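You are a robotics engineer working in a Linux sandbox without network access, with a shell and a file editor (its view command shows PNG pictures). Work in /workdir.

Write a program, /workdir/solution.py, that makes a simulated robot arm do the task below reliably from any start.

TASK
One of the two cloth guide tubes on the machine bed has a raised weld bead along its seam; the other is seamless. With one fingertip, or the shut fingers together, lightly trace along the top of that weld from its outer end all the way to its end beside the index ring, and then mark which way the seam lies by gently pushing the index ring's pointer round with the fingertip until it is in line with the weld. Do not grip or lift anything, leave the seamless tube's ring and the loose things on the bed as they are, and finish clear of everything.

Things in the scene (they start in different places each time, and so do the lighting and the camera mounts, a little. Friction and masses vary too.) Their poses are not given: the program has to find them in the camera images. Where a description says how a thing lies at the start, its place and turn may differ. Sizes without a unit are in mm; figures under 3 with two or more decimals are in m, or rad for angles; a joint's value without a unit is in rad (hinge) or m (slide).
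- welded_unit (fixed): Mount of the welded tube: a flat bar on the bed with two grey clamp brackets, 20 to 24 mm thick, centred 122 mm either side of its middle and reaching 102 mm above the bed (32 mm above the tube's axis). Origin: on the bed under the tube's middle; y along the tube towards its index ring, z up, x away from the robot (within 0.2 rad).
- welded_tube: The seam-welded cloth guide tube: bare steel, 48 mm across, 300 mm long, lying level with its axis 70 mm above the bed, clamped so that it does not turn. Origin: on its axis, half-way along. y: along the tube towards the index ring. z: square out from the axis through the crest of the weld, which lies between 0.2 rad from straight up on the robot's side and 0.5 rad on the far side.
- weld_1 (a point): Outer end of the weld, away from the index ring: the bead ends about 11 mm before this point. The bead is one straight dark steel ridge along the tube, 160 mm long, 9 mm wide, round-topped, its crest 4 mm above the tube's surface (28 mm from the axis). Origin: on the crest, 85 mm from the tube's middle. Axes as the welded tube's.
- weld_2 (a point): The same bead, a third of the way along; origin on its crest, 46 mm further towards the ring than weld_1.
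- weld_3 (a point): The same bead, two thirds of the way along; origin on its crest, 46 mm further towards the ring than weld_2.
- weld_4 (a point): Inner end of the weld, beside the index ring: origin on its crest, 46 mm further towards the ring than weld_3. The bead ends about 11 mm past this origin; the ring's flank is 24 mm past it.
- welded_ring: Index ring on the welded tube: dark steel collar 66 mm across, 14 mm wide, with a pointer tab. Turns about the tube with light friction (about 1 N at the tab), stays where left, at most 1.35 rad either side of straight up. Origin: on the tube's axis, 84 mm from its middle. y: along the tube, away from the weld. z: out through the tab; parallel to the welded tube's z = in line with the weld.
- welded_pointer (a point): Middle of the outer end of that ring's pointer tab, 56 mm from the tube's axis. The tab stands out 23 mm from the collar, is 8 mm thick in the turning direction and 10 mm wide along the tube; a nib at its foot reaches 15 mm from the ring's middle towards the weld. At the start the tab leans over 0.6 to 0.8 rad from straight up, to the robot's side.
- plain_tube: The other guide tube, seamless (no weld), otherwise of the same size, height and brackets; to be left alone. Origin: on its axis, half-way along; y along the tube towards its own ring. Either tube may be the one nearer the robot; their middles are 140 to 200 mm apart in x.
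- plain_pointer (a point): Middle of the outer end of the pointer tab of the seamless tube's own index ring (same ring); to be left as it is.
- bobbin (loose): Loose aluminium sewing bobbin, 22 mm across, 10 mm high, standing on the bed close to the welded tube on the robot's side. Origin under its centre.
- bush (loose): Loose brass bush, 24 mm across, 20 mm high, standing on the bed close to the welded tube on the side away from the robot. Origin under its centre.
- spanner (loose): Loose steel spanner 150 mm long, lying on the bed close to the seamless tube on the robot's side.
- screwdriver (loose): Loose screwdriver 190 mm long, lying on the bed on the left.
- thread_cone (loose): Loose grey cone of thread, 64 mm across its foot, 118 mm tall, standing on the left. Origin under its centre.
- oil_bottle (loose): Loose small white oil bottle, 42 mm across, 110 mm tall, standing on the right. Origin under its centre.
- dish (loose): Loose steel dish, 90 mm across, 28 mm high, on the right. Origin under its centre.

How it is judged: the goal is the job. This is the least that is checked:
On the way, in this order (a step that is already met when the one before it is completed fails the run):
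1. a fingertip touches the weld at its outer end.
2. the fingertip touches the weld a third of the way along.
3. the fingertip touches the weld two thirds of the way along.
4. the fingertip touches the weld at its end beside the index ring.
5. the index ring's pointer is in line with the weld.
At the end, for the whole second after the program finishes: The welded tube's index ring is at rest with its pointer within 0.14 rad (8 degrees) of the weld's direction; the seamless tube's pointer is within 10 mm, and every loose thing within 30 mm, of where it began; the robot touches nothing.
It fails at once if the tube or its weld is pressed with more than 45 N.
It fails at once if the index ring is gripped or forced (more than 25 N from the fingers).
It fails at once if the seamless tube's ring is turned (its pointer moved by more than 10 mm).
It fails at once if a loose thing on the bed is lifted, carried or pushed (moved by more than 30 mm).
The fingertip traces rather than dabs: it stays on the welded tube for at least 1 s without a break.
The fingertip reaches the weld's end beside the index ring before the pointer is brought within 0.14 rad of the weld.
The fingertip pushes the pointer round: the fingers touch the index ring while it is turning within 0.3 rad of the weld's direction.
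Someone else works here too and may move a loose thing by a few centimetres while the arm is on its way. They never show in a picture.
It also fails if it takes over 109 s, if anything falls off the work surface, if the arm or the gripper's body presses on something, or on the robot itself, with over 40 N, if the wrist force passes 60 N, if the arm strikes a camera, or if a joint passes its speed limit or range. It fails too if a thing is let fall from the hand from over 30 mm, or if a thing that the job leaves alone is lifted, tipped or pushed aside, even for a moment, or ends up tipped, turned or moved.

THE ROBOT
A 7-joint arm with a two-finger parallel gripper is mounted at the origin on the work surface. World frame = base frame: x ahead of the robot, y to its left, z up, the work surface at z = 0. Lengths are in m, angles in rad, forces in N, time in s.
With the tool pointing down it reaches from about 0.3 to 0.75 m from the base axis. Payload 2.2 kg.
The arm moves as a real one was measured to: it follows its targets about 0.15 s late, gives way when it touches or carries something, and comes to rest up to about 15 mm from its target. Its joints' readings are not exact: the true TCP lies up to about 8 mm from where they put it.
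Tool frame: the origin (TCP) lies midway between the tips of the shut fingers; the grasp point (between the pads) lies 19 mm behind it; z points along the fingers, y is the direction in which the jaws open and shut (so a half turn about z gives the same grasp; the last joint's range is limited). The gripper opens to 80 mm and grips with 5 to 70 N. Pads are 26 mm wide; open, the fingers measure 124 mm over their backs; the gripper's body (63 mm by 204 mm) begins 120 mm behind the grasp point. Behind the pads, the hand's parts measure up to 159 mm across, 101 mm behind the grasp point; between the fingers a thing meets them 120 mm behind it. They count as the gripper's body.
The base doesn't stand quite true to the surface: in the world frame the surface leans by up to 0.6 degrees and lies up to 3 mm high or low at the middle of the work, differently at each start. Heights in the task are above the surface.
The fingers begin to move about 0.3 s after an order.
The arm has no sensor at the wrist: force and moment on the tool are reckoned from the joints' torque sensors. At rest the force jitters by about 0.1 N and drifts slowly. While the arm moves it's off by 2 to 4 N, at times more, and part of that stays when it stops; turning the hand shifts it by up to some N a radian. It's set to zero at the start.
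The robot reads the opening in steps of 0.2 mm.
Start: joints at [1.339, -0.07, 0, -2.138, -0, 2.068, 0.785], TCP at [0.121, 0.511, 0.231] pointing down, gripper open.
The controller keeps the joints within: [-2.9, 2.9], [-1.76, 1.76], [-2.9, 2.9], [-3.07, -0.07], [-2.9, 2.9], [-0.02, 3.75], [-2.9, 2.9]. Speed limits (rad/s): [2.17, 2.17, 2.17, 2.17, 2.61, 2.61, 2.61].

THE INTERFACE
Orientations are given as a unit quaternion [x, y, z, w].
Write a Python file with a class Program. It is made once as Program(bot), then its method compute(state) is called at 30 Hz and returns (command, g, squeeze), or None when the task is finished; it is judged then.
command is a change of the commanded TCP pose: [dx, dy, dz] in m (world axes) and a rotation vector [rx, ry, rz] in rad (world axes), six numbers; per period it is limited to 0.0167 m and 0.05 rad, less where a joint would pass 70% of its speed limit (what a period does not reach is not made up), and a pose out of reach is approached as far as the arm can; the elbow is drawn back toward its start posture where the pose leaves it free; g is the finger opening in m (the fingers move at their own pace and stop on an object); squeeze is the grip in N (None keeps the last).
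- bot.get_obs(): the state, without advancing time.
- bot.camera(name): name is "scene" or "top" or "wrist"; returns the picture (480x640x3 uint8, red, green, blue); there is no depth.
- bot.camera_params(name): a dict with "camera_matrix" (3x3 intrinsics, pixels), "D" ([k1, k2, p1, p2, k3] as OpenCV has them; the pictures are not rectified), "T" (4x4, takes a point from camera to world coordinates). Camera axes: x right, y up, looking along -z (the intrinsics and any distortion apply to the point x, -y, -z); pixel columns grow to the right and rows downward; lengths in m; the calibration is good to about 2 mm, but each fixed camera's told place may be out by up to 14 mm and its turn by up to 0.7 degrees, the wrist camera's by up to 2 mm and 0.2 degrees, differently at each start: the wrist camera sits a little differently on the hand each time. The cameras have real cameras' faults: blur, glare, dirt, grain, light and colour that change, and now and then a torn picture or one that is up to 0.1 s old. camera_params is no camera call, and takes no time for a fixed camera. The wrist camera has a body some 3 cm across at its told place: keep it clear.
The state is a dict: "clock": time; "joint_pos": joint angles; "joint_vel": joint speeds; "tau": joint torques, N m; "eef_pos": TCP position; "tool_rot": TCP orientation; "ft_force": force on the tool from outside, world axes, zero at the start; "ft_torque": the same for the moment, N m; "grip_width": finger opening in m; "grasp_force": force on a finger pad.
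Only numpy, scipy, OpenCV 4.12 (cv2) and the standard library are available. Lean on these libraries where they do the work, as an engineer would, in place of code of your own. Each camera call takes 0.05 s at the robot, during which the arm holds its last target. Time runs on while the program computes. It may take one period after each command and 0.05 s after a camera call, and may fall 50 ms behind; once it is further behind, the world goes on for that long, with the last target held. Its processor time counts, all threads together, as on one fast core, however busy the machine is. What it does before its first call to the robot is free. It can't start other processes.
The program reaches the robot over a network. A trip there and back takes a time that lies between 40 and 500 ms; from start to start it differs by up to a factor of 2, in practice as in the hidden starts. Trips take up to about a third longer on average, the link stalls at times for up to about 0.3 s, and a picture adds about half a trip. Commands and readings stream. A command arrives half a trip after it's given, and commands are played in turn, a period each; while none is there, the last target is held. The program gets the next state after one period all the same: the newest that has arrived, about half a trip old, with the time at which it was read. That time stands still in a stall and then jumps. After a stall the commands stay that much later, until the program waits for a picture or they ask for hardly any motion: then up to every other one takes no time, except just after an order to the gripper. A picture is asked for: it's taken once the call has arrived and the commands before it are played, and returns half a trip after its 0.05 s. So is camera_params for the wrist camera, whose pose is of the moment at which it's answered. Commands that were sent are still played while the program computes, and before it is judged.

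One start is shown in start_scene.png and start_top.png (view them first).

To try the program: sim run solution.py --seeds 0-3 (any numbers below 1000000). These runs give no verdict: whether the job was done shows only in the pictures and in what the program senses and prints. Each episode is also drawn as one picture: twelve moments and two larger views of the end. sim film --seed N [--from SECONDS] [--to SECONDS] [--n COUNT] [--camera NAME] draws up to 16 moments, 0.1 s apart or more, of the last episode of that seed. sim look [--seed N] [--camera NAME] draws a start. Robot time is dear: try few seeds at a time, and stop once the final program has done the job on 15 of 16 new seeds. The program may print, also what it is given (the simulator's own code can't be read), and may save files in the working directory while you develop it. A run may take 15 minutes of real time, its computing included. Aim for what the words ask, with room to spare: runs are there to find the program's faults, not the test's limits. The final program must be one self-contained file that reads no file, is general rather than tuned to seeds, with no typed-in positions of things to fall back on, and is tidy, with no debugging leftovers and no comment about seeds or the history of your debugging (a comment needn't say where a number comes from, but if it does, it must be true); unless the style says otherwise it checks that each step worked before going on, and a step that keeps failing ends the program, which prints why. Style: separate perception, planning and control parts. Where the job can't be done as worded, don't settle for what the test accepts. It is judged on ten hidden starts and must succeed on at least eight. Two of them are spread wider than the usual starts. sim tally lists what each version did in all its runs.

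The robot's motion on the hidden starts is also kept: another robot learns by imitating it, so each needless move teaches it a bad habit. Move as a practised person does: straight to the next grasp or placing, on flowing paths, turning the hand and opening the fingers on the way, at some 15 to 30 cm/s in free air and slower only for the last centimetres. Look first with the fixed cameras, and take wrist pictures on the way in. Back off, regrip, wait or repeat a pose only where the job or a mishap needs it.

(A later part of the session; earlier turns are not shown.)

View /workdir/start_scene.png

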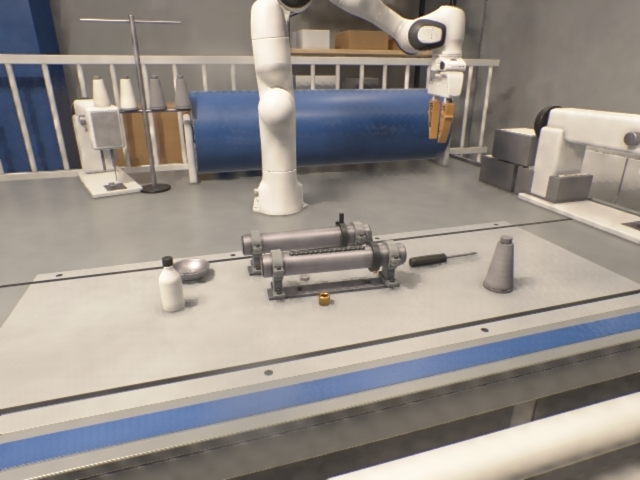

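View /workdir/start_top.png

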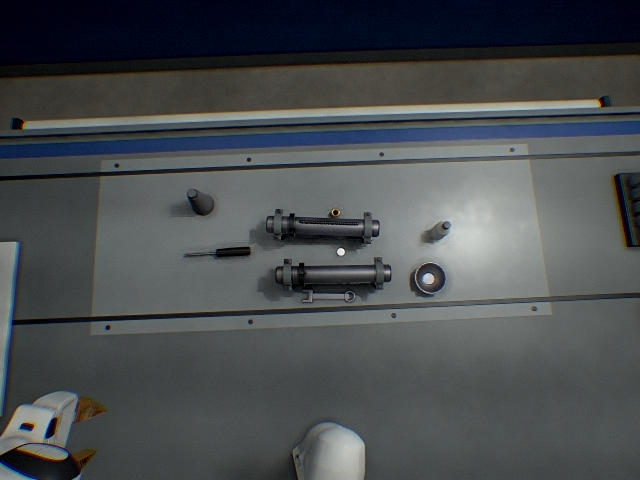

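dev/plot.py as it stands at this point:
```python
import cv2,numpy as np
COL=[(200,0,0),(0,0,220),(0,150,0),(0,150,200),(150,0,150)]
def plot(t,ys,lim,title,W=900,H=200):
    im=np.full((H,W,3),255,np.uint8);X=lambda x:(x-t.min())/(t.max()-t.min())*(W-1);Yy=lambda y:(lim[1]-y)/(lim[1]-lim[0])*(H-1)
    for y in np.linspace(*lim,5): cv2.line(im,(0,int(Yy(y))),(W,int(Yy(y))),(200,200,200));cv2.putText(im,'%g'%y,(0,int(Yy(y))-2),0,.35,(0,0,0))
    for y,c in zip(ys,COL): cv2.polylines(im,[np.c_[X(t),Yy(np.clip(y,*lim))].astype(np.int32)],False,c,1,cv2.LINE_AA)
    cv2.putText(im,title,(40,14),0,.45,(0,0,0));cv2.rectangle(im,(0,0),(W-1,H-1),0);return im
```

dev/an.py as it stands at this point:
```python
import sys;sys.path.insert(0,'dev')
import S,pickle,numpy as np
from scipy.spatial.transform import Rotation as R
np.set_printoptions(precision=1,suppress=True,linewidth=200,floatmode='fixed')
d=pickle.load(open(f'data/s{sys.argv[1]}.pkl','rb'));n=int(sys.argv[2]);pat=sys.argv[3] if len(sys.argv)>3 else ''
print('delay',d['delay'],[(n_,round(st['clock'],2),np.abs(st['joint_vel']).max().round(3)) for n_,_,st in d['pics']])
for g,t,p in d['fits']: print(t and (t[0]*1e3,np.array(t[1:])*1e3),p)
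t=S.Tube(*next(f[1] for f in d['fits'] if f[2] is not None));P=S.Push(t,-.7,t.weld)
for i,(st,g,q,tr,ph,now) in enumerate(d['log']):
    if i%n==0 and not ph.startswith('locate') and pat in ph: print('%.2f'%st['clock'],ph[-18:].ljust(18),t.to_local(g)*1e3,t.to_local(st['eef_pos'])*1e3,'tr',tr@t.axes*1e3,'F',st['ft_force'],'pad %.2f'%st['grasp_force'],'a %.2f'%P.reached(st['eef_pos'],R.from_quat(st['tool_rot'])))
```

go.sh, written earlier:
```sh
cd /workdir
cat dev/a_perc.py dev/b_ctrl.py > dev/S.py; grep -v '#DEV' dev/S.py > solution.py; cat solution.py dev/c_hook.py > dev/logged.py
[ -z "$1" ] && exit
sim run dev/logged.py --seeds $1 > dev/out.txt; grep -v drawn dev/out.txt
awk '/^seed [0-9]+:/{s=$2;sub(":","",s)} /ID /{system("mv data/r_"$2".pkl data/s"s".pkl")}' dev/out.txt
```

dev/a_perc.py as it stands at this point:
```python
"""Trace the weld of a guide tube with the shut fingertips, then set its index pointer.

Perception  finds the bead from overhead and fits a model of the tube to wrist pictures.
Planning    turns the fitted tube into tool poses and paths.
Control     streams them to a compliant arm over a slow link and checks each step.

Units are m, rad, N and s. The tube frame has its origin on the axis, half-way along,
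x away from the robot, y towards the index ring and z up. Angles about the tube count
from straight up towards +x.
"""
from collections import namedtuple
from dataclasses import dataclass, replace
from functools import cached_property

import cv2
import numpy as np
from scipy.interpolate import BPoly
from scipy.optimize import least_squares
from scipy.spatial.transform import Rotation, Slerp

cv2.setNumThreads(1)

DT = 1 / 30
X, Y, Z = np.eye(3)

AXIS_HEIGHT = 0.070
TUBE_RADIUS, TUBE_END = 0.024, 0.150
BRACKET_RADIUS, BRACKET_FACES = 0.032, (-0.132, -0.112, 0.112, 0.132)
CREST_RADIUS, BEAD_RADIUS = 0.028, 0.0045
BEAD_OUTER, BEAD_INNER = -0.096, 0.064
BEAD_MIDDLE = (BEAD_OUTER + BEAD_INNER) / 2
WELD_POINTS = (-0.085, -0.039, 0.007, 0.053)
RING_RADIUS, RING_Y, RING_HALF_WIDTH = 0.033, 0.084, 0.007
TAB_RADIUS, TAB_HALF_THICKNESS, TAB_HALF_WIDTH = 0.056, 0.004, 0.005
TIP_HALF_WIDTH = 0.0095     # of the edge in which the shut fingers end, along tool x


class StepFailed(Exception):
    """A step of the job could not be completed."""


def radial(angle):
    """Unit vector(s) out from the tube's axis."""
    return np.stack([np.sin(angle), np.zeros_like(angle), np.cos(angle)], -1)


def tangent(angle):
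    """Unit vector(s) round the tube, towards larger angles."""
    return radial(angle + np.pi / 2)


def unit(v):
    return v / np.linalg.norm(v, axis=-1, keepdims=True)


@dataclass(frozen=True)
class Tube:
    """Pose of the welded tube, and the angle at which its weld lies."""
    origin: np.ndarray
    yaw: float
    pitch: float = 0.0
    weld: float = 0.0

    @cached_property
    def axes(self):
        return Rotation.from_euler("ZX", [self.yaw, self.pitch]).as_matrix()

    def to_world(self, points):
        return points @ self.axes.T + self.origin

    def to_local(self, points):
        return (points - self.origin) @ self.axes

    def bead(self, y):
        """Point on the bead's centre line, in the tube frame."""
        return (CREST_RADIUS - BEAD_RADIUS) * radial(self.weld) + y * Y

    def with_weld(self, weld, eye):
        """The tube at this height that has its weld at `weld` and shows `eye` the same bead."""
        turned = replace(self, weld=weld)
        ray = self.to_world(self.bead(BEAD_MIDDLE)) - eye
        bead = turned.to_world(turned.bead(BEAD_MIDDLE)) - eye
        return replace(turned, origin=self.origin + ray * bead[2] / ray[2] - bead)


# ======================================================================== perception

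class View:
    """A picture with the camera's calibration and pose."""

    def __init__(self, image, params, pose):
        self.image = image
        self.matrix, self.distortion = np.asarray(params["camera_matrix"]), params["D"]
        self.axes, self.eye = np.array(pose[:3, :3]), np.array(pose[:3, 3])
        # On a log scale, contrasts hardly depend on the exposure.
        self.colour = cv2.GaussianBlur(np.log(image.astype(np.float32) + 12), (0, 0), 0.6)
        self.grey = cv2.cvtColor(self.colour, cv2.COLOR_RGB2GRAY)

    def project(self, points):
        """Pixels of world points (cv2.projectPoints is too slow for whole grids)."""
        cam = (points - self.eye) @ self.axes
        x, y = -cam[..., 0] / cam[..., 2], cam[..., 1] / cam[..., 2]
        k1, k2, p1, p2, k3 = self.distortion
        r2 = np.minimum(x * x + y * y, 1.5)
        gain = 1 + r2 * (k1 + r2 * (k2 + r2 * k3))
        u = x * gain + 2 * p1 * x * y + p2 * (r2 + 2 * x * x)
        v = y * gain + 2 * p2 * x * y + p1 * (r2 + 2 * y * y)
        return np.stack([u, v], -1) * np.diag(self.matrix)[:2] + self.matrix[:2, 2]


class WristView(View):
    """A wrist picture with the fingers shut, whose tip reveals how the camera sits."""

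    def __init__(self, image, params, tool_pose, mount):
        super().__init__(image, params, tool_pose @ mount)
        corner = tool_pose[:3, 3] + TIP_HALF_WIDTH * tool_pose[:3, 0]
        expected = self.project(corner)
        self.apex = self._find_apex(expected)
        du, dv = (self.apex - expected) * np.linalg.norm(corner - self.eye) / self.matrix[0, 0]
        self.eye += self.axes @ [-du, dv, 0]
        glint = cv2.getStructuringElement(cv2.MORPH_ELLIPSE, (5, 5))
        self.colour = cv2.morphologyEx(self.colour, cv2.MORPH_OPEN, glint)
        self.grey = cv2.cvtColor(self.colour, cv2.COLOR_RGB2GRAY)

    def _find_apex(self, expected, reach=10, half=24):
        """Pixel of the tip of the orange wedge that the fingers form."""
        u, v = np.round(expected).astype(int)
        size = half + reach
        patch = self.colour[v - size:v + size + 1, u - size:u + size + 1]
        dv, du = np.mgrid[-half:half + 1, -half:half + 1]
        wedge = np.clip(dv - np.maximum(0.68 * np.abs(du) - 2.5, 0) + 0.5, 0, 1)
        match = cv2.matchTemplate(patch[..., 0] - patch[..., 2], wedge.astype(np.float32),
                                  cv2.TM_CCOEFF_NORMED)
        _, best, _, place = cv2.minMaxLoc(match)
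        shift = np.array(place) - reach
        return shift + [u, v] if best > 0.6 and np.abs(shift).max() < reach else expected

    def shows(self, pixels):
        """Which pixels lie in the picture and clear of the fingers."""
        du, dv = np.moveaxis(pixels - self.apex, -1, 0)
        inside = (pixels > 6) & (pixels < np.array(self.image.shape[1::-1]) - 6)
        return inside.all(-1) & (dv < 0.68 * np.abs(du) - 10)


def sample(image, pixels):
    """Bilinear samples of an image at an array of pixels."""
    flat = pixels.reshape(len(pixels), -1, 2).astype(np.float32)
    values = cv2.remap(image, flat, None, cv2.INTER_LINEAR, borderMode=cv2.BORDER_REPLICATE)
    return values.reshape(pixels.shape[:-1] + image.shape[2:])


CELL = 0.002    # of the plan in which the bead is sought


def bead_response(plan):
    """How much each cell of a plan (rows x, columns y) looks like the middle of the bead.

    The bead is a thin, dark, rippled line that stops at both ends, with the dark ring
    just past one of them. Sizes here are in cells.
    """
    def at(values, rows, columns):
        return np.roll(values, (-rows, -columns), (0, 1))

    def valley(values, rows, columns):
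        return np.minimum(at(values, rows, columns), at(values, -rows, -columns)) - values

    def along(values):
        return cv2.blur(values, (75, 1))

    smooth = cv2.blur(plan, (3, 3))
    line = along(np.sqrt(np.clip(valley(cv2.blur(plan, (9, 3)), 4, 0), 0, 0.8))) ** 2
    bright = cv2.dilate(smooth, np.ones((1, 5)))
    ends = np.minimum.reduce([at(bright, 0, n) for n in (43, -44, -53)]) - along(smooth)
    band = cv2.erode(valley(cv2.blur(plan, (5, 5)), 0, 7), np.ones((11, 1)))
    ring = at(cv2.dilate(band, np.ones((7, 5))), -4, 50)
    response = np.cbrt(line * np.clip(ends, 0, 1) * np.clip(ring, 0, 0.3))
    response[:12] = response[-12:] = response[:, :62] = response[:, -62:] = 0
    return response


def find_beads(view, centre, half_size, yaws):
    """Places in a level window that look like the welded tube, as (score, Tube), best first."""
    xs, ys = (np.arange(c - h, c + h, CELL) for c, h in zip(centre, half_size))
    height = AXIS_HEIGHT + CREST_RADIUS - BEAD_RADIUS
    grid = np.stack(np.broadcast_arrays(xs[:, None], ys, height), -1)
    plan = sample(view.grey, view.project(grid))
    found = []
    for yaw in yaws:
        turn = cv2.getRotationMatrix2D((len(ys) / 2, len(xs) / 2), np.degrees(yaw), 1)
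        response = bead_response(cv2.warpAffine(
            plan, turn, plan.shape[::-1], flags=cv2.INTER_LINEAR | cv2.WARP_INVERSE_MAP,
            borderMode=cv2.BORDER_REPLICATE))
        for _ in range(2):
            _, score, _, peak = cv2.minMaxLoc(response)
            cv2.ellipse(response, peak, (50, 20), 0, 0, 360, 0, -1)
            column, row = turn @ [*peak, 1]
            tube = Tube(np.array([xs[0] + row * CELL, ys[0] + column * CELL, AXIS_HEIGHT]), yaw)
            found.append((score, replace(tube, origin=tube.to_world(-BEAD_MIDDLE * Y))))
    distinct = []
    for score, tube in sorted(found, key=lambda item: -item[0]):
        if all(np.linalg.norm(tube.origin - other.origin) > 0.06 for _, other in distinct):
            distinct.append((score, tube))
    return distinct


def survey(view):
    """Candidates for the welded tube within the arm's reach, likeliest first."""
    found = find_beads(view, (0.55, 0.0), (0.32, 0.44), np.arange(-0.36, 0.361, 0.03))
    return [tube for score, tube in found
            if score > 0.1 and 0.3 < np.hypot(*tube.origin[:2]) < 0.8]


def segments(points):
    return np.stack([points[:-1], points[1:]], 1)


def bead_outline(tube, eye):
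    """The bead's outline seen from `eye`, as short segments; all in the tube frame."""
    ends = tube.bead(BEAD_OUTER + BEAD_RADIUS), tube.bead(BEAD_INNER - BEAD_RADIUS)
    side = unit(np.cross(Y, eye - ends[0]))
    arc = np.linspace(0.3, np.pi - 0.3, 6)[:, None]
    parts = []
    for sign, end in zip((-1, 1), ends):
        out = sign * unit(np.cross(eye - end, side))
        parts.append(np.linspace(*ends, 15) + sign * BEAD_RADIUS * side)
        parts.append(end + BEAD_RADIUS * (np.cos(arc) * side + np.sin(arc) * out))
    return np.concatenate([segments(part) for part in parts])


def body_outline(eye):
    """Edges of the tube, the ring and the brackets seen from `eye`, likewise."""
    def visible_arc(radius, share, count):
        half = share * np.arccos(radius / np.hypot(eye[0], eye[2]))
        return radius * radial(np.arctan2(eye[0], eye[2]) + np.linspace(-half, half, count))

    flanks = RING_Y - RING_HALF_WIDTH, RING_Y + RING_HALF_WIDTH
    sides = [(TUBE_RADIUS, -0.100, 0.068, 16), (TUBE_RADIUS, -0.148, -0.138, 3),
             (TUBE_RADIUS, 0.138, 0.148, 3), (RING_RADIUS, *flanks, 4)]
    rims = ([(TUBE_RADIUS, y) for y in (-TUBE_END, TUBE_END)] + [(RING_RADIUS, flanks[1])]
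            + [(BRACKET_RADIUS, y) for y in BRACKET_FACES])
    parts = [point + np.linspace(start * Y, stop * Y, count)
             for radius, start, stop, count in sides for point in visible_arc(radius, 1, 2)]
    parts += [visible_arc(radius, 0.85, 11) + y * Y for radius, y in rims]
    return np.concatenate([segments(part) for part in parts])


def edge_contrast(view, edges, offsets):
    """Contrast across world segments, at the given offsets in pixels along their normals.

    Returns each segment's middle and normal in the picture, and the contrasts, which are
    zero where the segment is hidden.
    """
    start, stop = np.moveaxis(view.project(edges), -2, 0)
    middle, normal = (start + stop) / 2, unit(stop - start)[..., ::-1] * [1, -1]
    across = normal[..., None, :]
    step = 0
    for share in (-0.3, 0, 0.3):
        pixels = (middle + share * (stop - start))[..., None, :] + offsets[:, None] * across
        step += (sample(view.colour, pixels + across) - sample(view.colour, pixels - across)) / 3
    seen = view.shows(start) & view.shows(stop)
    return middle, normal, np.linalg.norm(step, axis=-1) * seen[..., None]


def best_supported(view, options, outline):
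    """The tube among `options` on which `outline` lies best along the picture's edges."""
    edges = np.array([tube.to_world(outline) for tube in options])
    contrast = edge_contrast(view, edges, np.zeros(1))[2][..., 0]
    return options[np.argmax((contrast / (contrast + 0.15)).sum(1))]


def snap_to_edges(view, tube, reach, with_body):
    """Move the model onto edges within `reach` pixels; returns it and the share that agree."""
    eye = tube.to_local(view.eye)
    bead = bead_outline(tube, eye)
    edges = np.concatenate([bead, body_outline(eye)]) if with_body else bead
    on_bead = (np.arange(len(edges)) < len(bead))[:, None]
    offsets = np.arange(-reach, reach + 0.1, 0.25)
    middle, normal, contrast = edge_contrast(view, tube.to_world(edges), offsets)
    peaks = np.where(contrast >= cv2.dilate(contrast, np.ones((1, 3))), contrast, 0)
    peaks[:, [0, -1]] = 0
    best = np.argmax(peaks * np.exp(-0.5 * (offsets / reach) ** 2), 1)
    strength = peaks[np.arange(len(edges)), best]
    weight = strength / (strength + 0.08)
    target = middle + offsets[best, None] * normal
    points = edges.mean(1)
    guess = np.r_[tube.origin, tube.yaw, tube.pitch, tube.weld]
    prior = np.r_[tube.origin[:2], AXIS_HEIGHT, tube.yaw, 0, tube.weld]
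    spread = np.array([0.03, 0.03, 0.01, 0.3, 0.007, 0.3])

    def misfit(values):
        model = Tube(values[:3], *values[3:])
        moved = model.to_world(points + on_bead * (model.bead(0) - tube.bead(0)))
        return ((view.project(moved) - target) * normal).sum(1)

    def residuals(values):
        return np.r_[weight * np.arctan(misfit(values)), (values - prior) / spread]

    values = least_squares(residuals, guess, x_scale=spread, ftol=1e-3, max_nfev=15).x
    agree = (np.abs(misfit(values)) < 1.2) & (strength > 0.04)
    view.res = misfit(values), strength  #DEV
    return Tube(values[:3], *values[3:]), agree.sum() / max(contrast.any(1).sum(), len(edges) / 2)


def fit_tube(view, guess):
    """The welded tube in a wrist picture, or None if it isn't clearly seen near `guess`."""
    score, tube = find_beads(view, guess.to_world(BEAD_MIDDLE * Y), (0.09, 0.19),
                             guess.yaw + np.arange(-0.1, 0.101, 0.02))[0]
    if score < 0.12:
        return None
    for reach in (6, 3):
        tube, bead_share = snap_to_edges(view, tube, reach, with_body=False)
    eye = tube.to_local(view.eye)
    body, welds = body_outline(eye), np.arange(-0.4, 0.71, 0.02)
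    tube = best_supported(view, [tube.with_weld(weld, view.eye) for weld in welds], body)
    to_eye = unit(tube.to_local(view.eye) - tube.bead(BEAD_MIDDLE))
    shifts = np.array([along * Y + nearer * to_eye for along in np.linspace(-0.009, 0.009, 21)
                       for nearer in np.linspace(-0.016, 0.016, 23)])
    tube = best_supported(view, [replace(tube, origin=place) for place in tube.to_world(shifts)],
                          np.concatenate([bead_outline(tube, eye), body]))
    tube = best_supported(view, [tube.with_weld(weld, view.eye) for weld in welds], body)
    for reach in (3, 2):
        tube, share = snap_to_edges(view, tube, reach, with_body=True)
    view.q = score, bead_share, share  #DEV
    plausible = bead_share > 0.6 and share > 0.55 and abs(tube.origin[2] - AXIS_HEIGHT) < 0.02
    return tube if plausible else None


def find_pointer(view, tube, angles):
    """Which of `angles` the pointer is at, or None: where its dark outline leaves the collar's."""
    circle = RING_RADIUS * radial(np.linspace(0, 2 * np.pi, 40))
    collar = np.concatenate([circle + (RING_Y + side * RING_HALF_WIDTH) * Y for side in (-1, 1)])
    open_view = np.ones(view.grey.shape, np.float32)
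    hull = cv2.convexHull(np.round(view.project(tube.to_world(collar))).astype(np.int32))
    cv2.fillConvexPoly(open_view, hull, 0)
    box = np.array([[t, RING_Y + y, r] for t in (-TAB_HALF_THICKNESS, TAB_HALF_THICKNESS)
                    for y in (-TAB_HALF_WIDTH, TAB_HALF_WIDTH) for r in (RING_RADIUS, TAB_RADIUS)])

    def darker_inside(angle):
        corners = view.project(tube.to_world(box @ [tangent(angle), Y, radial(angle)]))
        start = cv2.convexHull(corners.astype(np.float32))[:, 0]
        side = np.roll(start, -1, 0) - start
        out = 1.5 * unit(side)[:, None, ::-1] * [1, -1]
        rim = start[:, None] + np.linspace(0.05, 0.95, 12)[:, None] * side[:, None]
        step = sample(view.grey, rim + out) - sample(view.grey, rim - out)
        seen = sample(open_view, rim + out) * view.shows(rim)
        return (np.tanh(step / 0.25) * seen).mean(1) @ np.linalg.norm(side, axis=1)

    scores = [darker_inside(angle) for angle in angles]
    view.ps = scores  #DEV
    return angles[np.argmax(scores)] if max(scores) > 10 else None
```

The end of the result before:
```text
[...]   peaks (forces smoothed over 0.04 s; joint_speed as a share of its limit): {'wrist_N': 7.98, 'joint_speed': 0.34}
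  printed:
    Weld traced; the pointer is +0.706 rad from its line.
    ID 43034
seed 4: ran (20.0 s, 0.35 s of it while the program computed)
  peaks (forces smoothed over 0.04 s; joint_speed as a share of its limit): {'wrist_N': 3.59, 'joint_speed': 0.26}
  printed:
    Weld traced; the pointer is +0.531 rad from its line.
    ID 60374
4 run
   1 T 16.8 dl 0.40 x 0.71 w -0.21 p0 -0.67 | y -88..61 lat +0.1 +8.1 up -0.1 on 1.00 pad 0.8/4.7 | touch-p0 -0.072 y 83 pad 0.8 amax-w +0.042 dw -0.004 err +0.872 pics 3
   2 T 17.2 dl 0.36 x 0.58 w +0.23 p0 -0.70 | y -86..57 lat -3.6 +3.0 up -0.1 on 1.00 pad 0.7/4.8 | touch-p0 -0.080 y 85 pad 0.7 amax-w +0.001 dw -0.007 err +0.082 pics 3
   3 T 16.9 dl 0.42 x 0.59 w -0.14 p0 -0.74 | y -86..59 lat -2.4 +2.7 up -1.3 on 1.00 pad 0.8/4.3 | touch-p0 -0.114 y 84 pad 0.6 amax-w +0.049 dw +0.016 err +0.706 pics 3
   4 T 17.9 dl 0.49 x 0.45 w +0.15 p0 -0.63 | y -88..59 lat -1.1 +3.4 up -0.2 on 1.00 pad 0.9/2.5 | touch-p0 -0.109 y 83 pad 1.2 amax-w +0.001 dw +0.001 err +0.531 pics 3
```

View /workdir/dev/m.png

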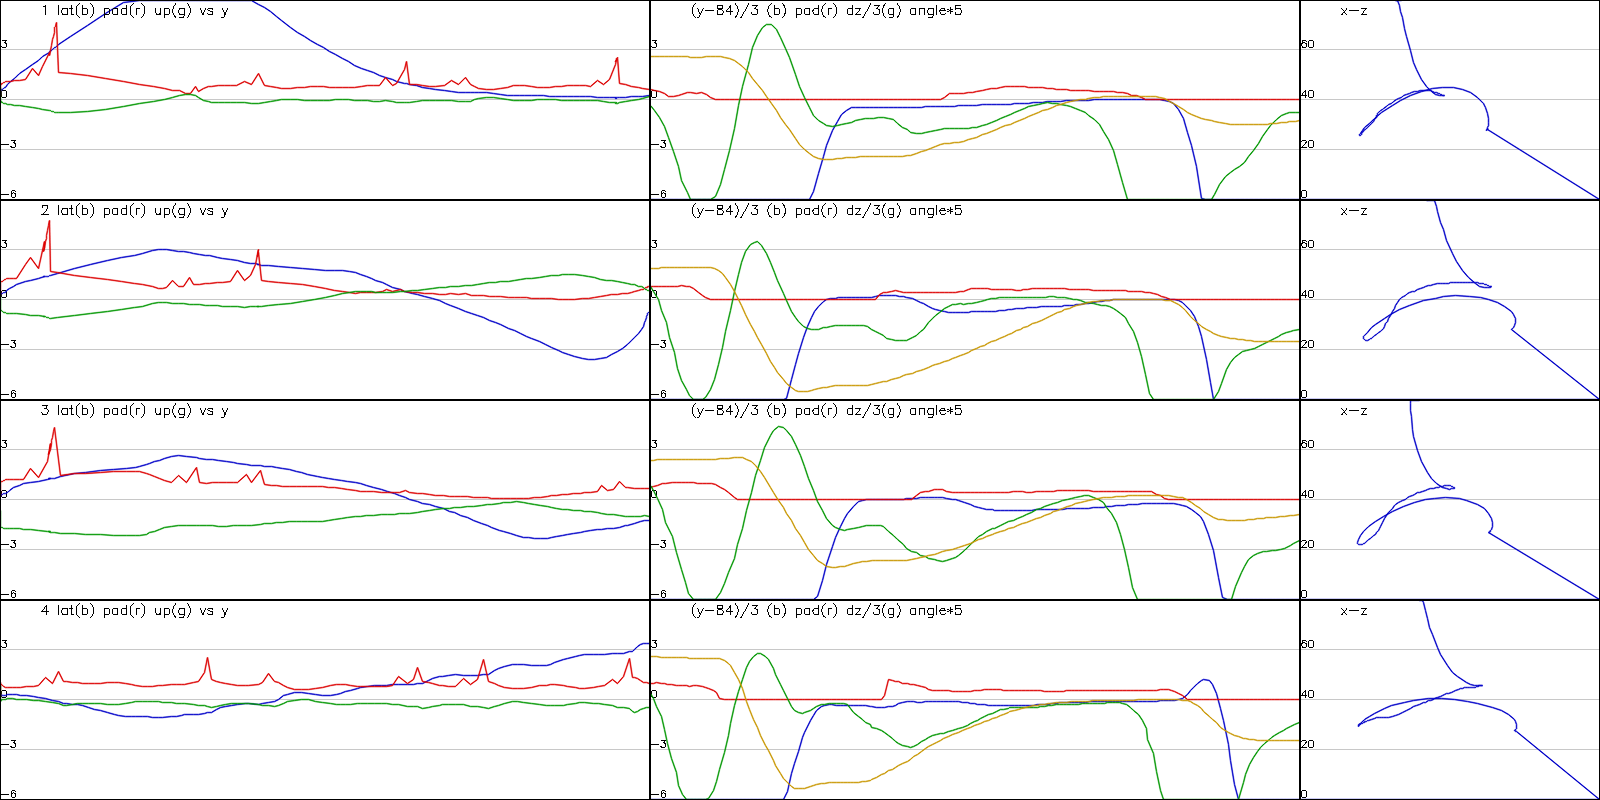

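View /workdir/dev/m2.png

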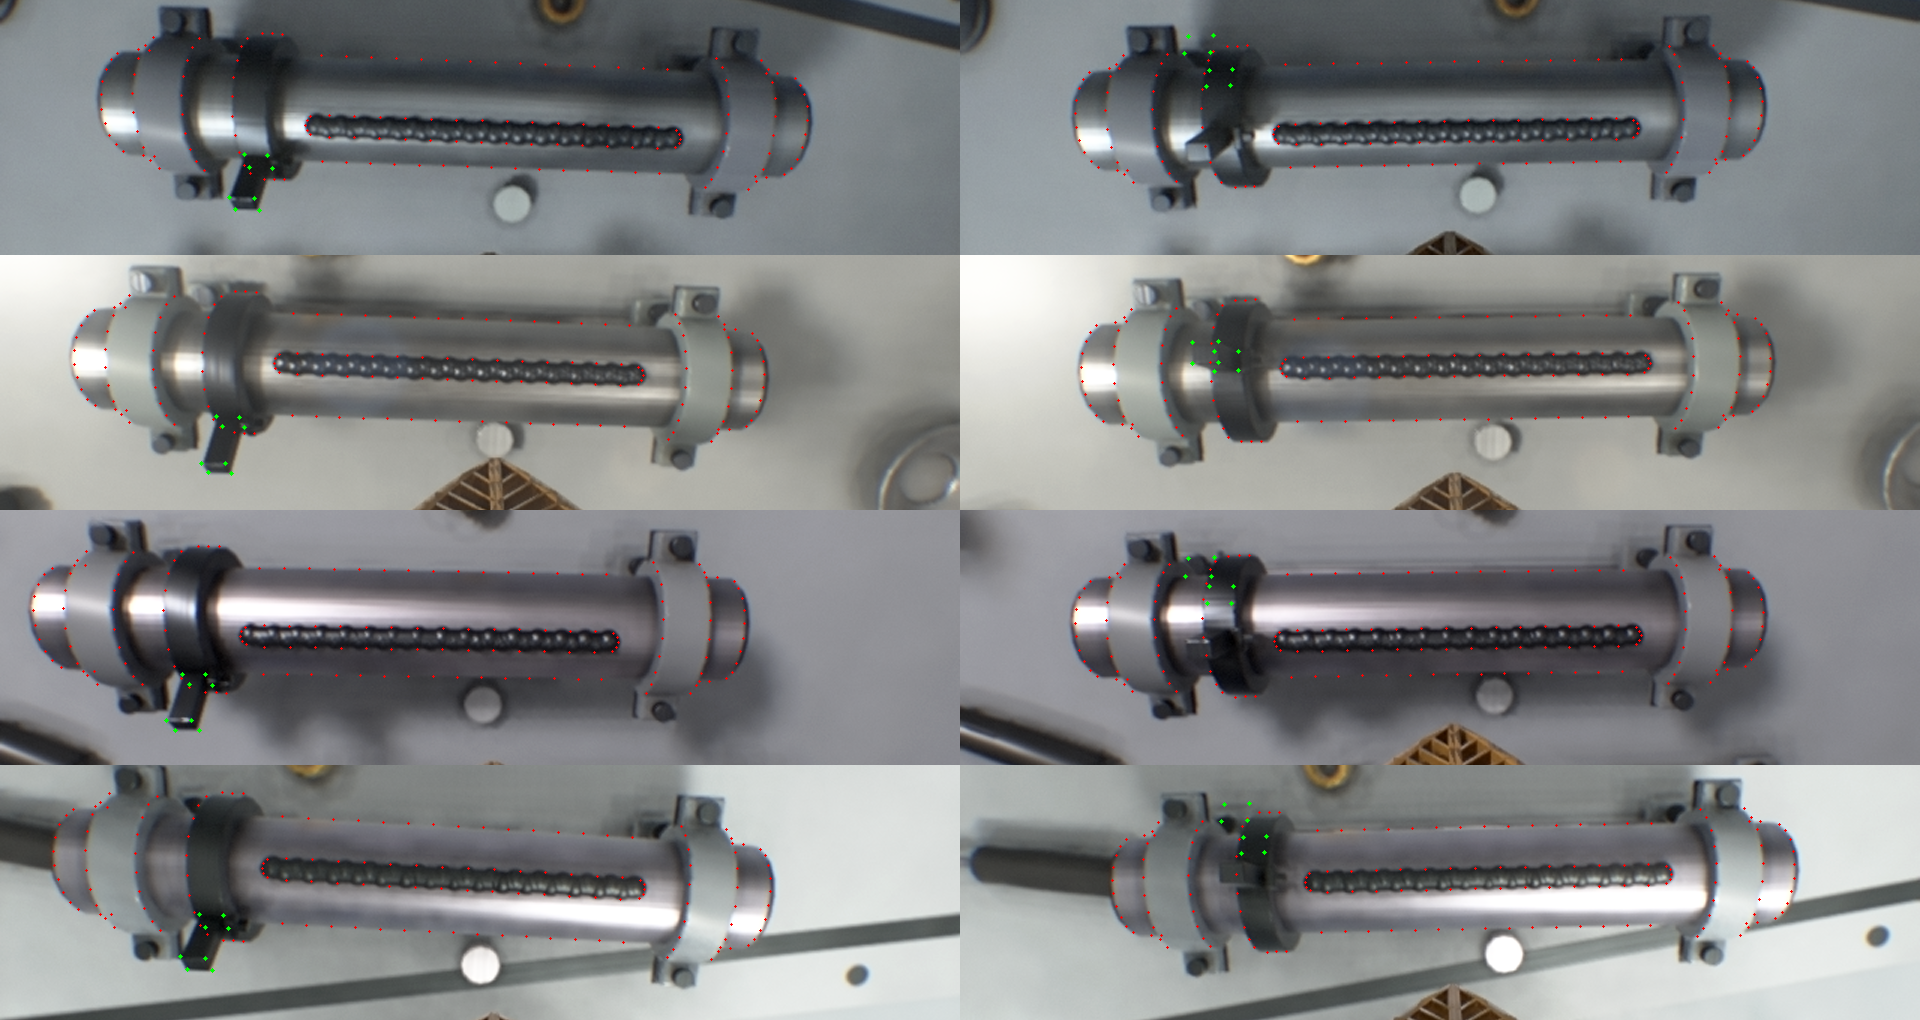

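```bash
cd /workdir; cat > dev/z.py <<'E'
import sys;sys.path.insert(0,'dev')
import S,pickle,numpy as np,cv2
from plot import plot
from scipy.spatial.transform import Rotation as R
def TP(st):
    T=np.eye(4);T[:3,:3]=R.from_quat(st['tool_rot']).as_matrix();T[:3,3]=st['eef_pos'];return T
out=[];k=4
for sd in sys.argv[1:]:
    d=pickle.load(open(f'data/s{sd}.pkl','rb'));w=d['pics'][-1];v=S.WristView(w[1],d['lens'],TP(w[2]),d['mount']);t=S.fit_tube(v,S.Tube(*d['fits'][-1][0]))
    if t is None: print(sd,'nofit',getattr(v,'q',0));continue
    A=np.arange(-1,1,.01);a=S.find_pointer(v,t,A);c=v.project(t.to_world(np.array([0,.08,.03]))).astype(int)-[60,50];c=np.maximum(c,0)
    im=w[1][c[1]:c[1]+100,c[0]:c[0]+120,::-1].astype(np.float32);im=cv2.resize((255*(im/im.max())**.6).astype(np.uint8),None,fx=k,fy=k,interpolation=cv2.INTER_CUBIC)
    for an,col in ((t.weld,(0,0,255)),(a,(0,255,0))):
      if an is not None:
        for tt in(-.004,.004):
            for y in (.079,.089): cv2.circle(im,tuple(((v.project(t.to_world(tt*S.tangent(an)+y*S.Y+.056*S.radial(an)))-c+.5)*k).astype(int)),2,col,-1)
    print(sd,a is not None and round(a-t.weld,3),round(max(v.ps),2),np.round(v.q,2))
    out.append(np.vstack([im,plot(A,[np.array(v.ps)/max(v.ps)],(-1,1),f'{sd} max {max(v.ps):.2f}',120*k,80)]))
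while len(out)%4: out.append(out[0]*0)
cv2.imwrite('dev/m2.png',np.vstack([np.hstack(out[i:i+4]) for i in range(0,len(out),4)]))
E
python3 dev/z.py 1 2 3 4
cat > dev/sl.py <<'E'
import sys;sys.path.insert(0,'dev')
import S,pickle,numpy as np,cv2
from plot import plot
rows=[]
for sd in sys.argv[1:]:
    d=pickle.load(open(f'data/s{sd}.pkl','rb'));t=S.Tube(*next(f for f in d['fits'] if f[2] is not None)[1]);L=d['log']
    c=np.array([l[0]['clock'] for l in L]);now=np.array([l[5] for l in L])-1/30;C=np.array([l[1]+l[3] for l in L]);P=np.array([l[0]['eef_pos'] for l in L]);G=np.array([l[1] for l in L])
    sh=(np.array([np.interp(c-d['delay'],now,x) for x in C.T]).T-P)@t.axes*1e3;m=np.array([l[4].endswith(('slide','touch_down')) for l in L]);V=np.array([l[0]['joint_vel'] for l in L])
    lat=(t.to_local(P)-S.bead_top(t,0))@S.tangent(S.trace_lean(t))*1e3;pad=np.array([l[0]['grasp_force'] for l in L])
    rad=S.unit(P[:,:2])@t.axes[:2,1]
    rows.append(np.hstack([plot(c[m],[sh[m,0],sh[m,2],lat[m],rad[m]*40,pad[m]*4],(-12,12),f'{sd} shortfall x(b) z(r) lat(g) radial slope*40(y) pad*4'),plot(c[m],[V[m,1],V[m,3],V[m,5]],(-.1,.1),'qd 2(b) 4(r) 6(g)')]))
cv2.imwrite('dev/m.png',np.vstack(rows))
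E
python3 dev/sl.py 1 2 3 4
```

View /workdir/dev/m.png

View /workdir/dev/m2.png

```text
1 0.872 20.63 [0.41 1.   0.76]
2 0.082 17.96 [0.33 0.92 0.81]
3 0.706 22.03 [0.33 0.92 0.8 ]
4 0.531 25.85 [0.34 0.92 0.82]
```

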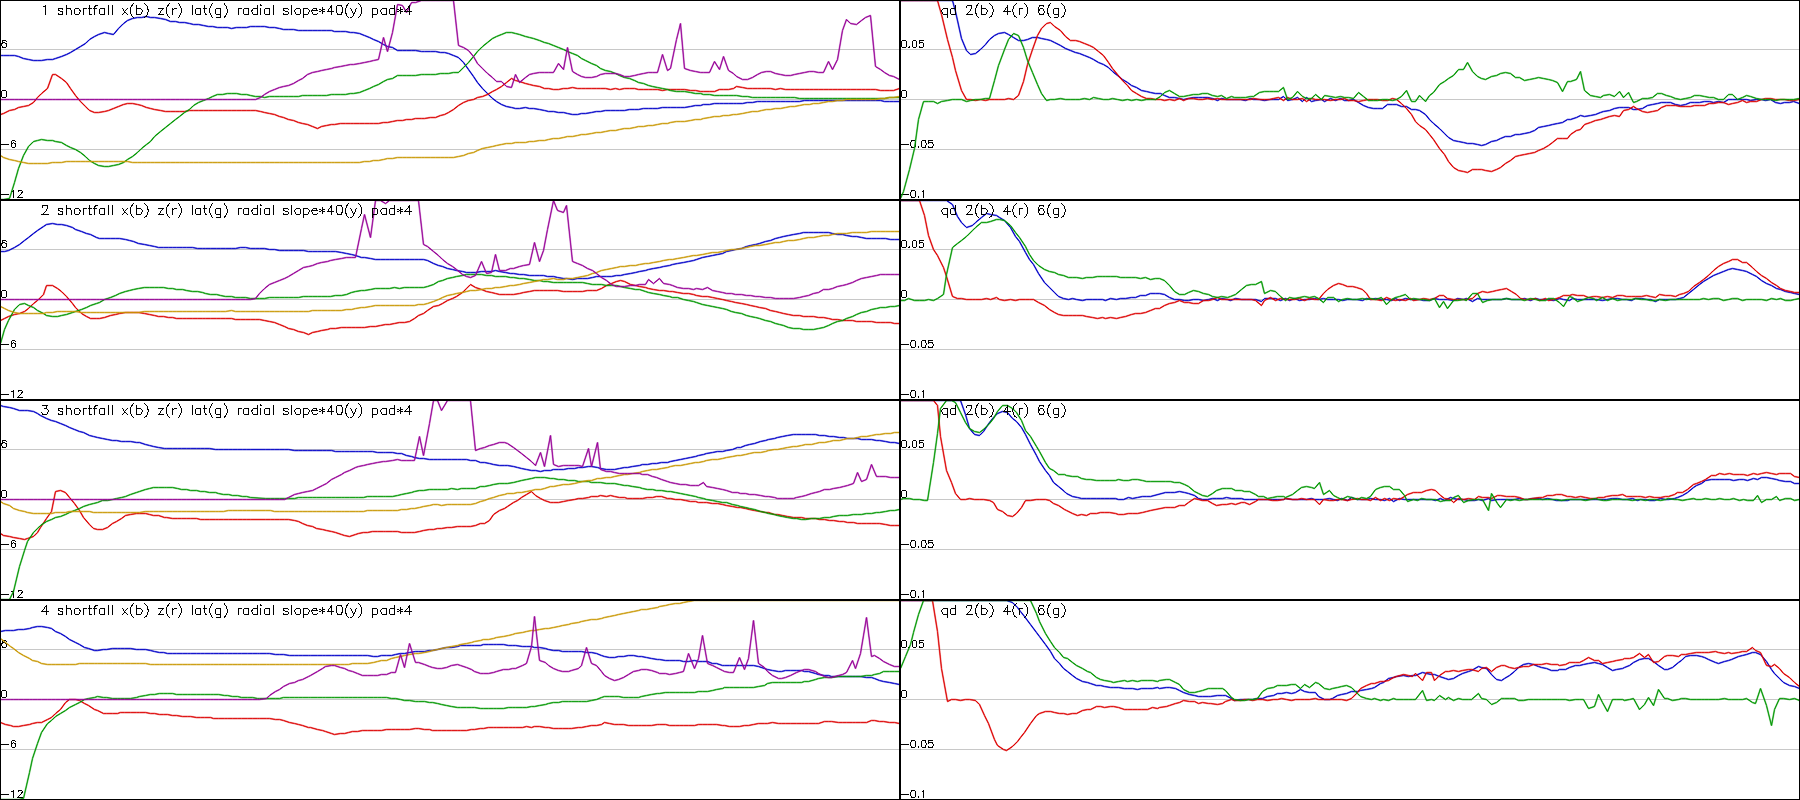

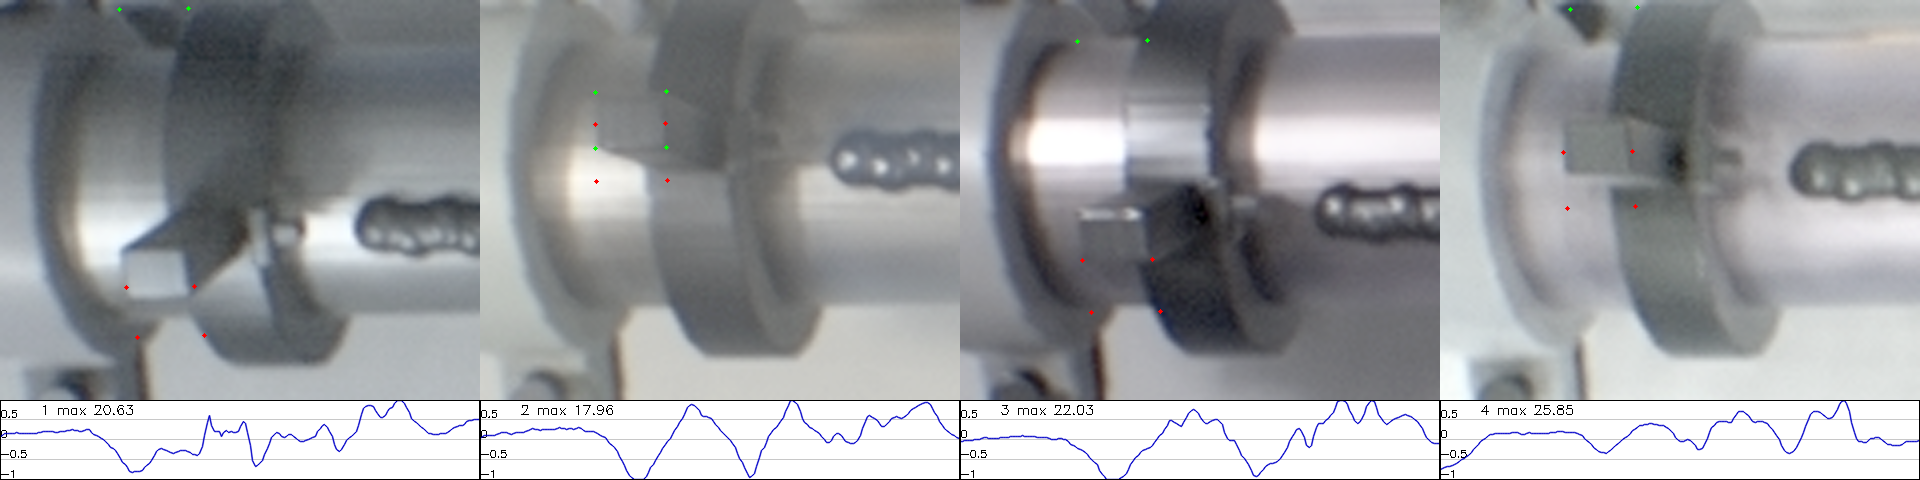

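```bash
cd /workdir; python3 dev/an.py 3 3 set_pointer | sed -n 12,48p; python3 - <<'E'
s=open('dev/a_perc.py').read()
s=s[:s.index("def find_pointer")]+'''def tab_outline(angle, eye):
    """Edges of the pointer tab's end and of its side that faces `eye`, in the tube frame."""
    near = np.sign(eye[1] - RING_Y)

    def corner(side, y, radius):
        return (side * TAB_HALF_THICKNESS * tangent(angle) + (RING_Y + y * TAB_HALF_WIDTH) * Y
                + radius * radial(angle))

    end = [corner(side, y, TAB_RADIUS) for side, y in ((1, 1), (1, -1), (-1, -1), (-1, 1), (1, 1))]
    edges = list(segments(np.array(end)))
    for side in (-1, 1):
        y = -near if side * tangent(angle) @ eye > TAB_HALF_THICKNESS else near
        edges.append([corner(side, y, RING_RADIUS), corner(side, y, TAB_RADIUS)])
    return np.concatenate([segments(np.linspace(*edge, 4)) for edge in edges])


def find_pointer(view, tube, angles):
    """Which of `angles` the pointer is at, or None if it doesn't stand out."""
    eye = tube.to_local(view.eye)
    scores = edge_support(view, tube.to_world(np.array([tab_outline(a, eye) for a in angles])),
                          np.array([-0.7, 0, 0.7]), 0.08)
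    view.ps = scores  #DEV
    return angles[scores.argmax()] if scores.max() > np.median(scores) + 0.1 else None
'''
a=s.index("def best_supported");b=s.index("def snap_to_edges")
s=s[:a]+'''def edge_support(view, outlines, offsets, faint):
    """From 0 to 1, how clearly each outline is seen; a contrast of `faint` counts half."""
    contrast = edge_contrast(view, outlines, offsets)[2].max(-1)
    return (contrast / (contrast + faint)).mean(1)


def best_supported(view, options, outline):
    """The tube among `options` on which `outline` lies best along the picture's edges."""
    outlines = np.array([tube.to_world(outline) for tube in options])
    return options[edge_support(view, outlines, np.zeros(1), 0.15).argmax()]


'''+s[b:]
s=s.replace("TIP_HALF_WIDTH = 0.0095     # of the edge in which the shut fingers end, along tool x","PAD_HALF_WIDTH = 0.013\nTIP_CORNER = 0.0095         # along tool x, from the TCP to the tip that the wrist camera sees").replace("TIP_HALF_WIDTH","TIP_CORNER")
open('dev/a_perc.py','w').write(s)
E
sed -i 's/TIP_HALF_WIDTH/PAD_HALF_WIDTH/g' dev/b_ctrl.py; bash dev/go.sh; python3 dev/z.py 1 2 3 4
```

View /workdir/dev/m2.png

```text
12.82 ush_pointer/follow [-57.8  73.2  29.2] [-6.1 57.8 36.3] tr [ 5.5 -1.1 -0.3] F [ 0.5 -1.1 -1.3] pad 0.00 a 0.20
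12.93 ush_pointer/follow [-57.5  79.3  27.7] [-16.1  54.9  40.2] tr [ 5.5 -1.1 -0.3] F [ 1.1 -3.2 -2.4] pad 0.00 a -0.06
13.03 ush_pointer/follow [-57.0  83.0  27.4] [-29.6  53.5  39.9] tr [ 5.5 -1.1 -0.3] F [ 0.2 -2.1 -0.9] pad 0.00 a -0.31
13.12 inter/push_pointer [-56.9  84.0  27.4] [-42.7  56.2  35.4] tr [ 5.5 -1.1 -0.3] F [-0.9 -4.3 -0.4] pad 0.00 a -0.58
13.22 inter/push_pointer [-56.5  84.0  27.4] [-52.3  63.4  29.0] tr [ 5.5 -1.1 -0.3] F [-0.7 -3.5 -1.3] pad 0.00 a -0.82
13.32 inter/push_pointer [-55.8  84.0  27.4] [-56.5  72.2  24.0] tr [ 5.5 -1.1 -0.3] F [-1.2 -1.1 -2.7] pad 0.00 a -0.94
13.43 inter/push_pointer [-54.7  84.0  27.4] [-56.5  79.0  21.9] tr [ 5.5 -1.1 -0.3] F [-0.4 -2.1 -2.0] pad 0.00 a -0.96
13.53 inter/push_pointer [-53.2  84.0  27.4] [-55.1  82.8  22.1] tr [ 5.5 -1.1 -0.3] F [ 0.3 -1.2 -1.7] pad 0.00 a -0.92
13.62 inter/push_pointer [-51.4  84.0  27.4] [-53.9  84.0  22.6] tr [ 4.3 -1.1  0.6] F [ 0.7 -1.4 -2.3] pad 0.00 a -0.89
13.72 inter/push_pointer [-49.1  84.0  27.4] [-53.6  84.1  22.7] tr [ 3.5 -1.1  1.3] F [ 0.7 -1.5 -2.1] pad 0.00 a -0.88
13.82 inter/push_pointer [-47.0  84.0  29.2] [-53.6  84.1  22.7] tr [ 3.1 -1.1  1.6] F [ 0.7 -1.8 -1.8] pad 0.00 a -0.88
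13.93 inter/push_pointer [-44.6  84.0  31.6] [-53.5  84.1  22.8] tr [ 3.1 -1.2  1.7] F [ 0.6 -1.3 -1.9] pad 0.00 a -0.88
14.03 inter/push_pointer [-42.1  84.0  33.8] [-52.4  84.3  23.7] tr [ 3.1 -1.2  1.7] F [-0.3 -1.4 -2.2] pad 0.40 a -0.84
14.13 inter/push_pointer [-39.5  84.0  35.8] [-50.8  84.3  25.0] tr [ 3.1 -1.3  1.7] F [-1.5 -1.2 -2.6] pad 0.58 a -0.80
14.22 inter/push_pointer [-36.8  84.0  37.7] [-49.2  84.2  26.7] tr [ 3.1 -1.3  1.7] F [-0.8 -0.9 -2.3] pad 0.46 a -0.76
14.32 inter/push_pointer [-33.9  84.0  39.4] [-47.6  83.8  29.3] tr [ 3.1 -1.2  1.7] F [-1.3 -1.4 -3.4] pad 0.41 a -0.72
14.43 inter/push_pointer [-31.0  84.0  41.0] [-45.1  82.8  33.6] tr [ 3.3 -0.9  1.4] F [-0.5 -3.0 -2.6] pad 0.43 a -0.65
14.53 inter/push_pointer [-28.0  84.0  42.3] [-42.9  82.2  36.5] tr [ 3.7 -0.5  0.9] F [-2.0 -1.2 -2.5] pad 0.43 a -0.59
14.62 inter/push_pointer [-25.4  84.0  43.3] [-40.4  82.0  38.6] tr [ 3.9 -0.2  0.5] F [-3.1 -1.8 -3.5] pad 0.44 a -0.53
14.72 inter/push_pointer [-23.5  84.0  43.9] [-37.8  82.0  40.2] tr [4.1 0.1 0.2] F [-3.2 -0.7 -2.8] pad 0.45 a -0.48
14.82 inter/push_pointer [-22.2  84.0  44.3] [-34.9  82.1  41.6] tr [4.2 0.3 0.0] F [-1.9 -2.4 -2.9] pad 0.45 a -0.42
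14.93 inter/push_pointer [-21.2  84.0  44.6] [-31.9  82.1  42.9] tr [ 4.2  0.5 -0.2] F [-2.0 -2.2 -2.8] pad 0.46 a -0.35
15.03 inter/push_pointer [-20.6  84.0  44.7] [-28.8  82.2  44.0] tr [ 4.3  0.8 -0.4] F [-2.9 -2.9 -3.0] pad 0.51 a -0.29
15.13 inter/push_pointer [-20.3  84.0  44.8] [-25.3  82.3  44.8] tr [ 4.4  1.0 -0.6] F [-2.1 -3.5 -1.7] pad 0.55 a -0.23
15.22 inter/push_pointer [-20.3  84.0  44.8] [-22.8  82.4  45.4] tr [ 4.4  1.3 -0.7] F [-1.3 -3.1  0.0] pad 0.55 a -0.18
15.32 set_pointer/follow [-21.7  84.0  45.2] [-20.8  82.5  45.6] tr [ 4.4  1.3 -0.8] F [-1.3 -2.7 -0.4] pad 0.51 a -0.14
15.43 set_pointer/follow [-27.5  84.0  46.9] [-19.5  82.7  45.5] tr [ 4.4  1.3 -0.8] F [-1.0 -3.4 -0.8] pad 0.51 a -0.12
15.53 set_pointer/follow [-36.9  83.3  51.4] [-18.8  82.9  45.2] tr [ 4.4  1.3 -0.8] F [-0.8 -3.3 -1.5] pad 0.51 a -0.10
15.62 set_pointer/follow [-46.4  78.5  60.9] [-18.3  83.1  44.9] tr [ 4.4  1.3 -0.8] F [-0.8 -3.0 -0.8] pad 0.51 a -0.10
15.72 set_pointer/follow [-49.6  67.7  70.6] [-18.0  83.2  44.7] tr [ 4.4  1.3 -0.8] F [ 0.1 -3.0 -0.9] pad 0.50 a -0.09
15.82 set_pointer/follow [-49.3  54.5  77.7] [-18.1  83.3  44.6] tr [ 4.4  1.3 -0.8] F [ 1.0 -3.1 -0.9] pad 0.22 a -0.09
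15.93 set_pointer/follow [-47.8  40.6  83.2] [-18.6  83.2  44.5] tr [ 4.4  1.3 -0.8] F [ 1.4 -2.8 -0.6] pad 0.00 a -0.10
16.02 set_pointer/follow [-45.9  26.9  87.3] [-21.2  82.7  44.3] tr [ 4.4  1.3 -0.8] F [ 1.5 -2.7 -2.7] pad 0.00 a -0.15
16.12 set_pointer/follow [-44.0  15.0  90.2] [-27.3  80.9  48.6] tr [ 4.4  1.3 -0.8] F [-0.4 -2.6 -2.8] pad 0.00 a -0.26
16.23 set_pointer/follow [-42.5   5.4  92.2] [-32.9  74.8  59.7] tr [ 4.4  1.3 -0.8] F [-1.0 -0.6 -1.0] pad 0.00 a -0.35
16.33 set_pointer/follow [-41.3  -2.0  93.6] [-35.4  59.7  73.2] tr [ 4.4  1.3 -0.8] F [ 0.7 -0.8 -1.6] pad 0.00 a -0.40
16.43 set_pointer/follow [-40.5  -7.2  94.5] [-35.5  42.2  81.4] tr [ 4.4  1.3 -0.8] F [-0.5 -2.4 -0.8] pad 0.00 a -0.39
1 0.112 0.87 [0.41 1.   0.76]
2 0.062 0.68 [0.33 0.92 0.81]
3 0.146 0.74 [0.33 0.92 0.8 ]
4 0.091 0.7 [0.34 0.92 0.82]
```

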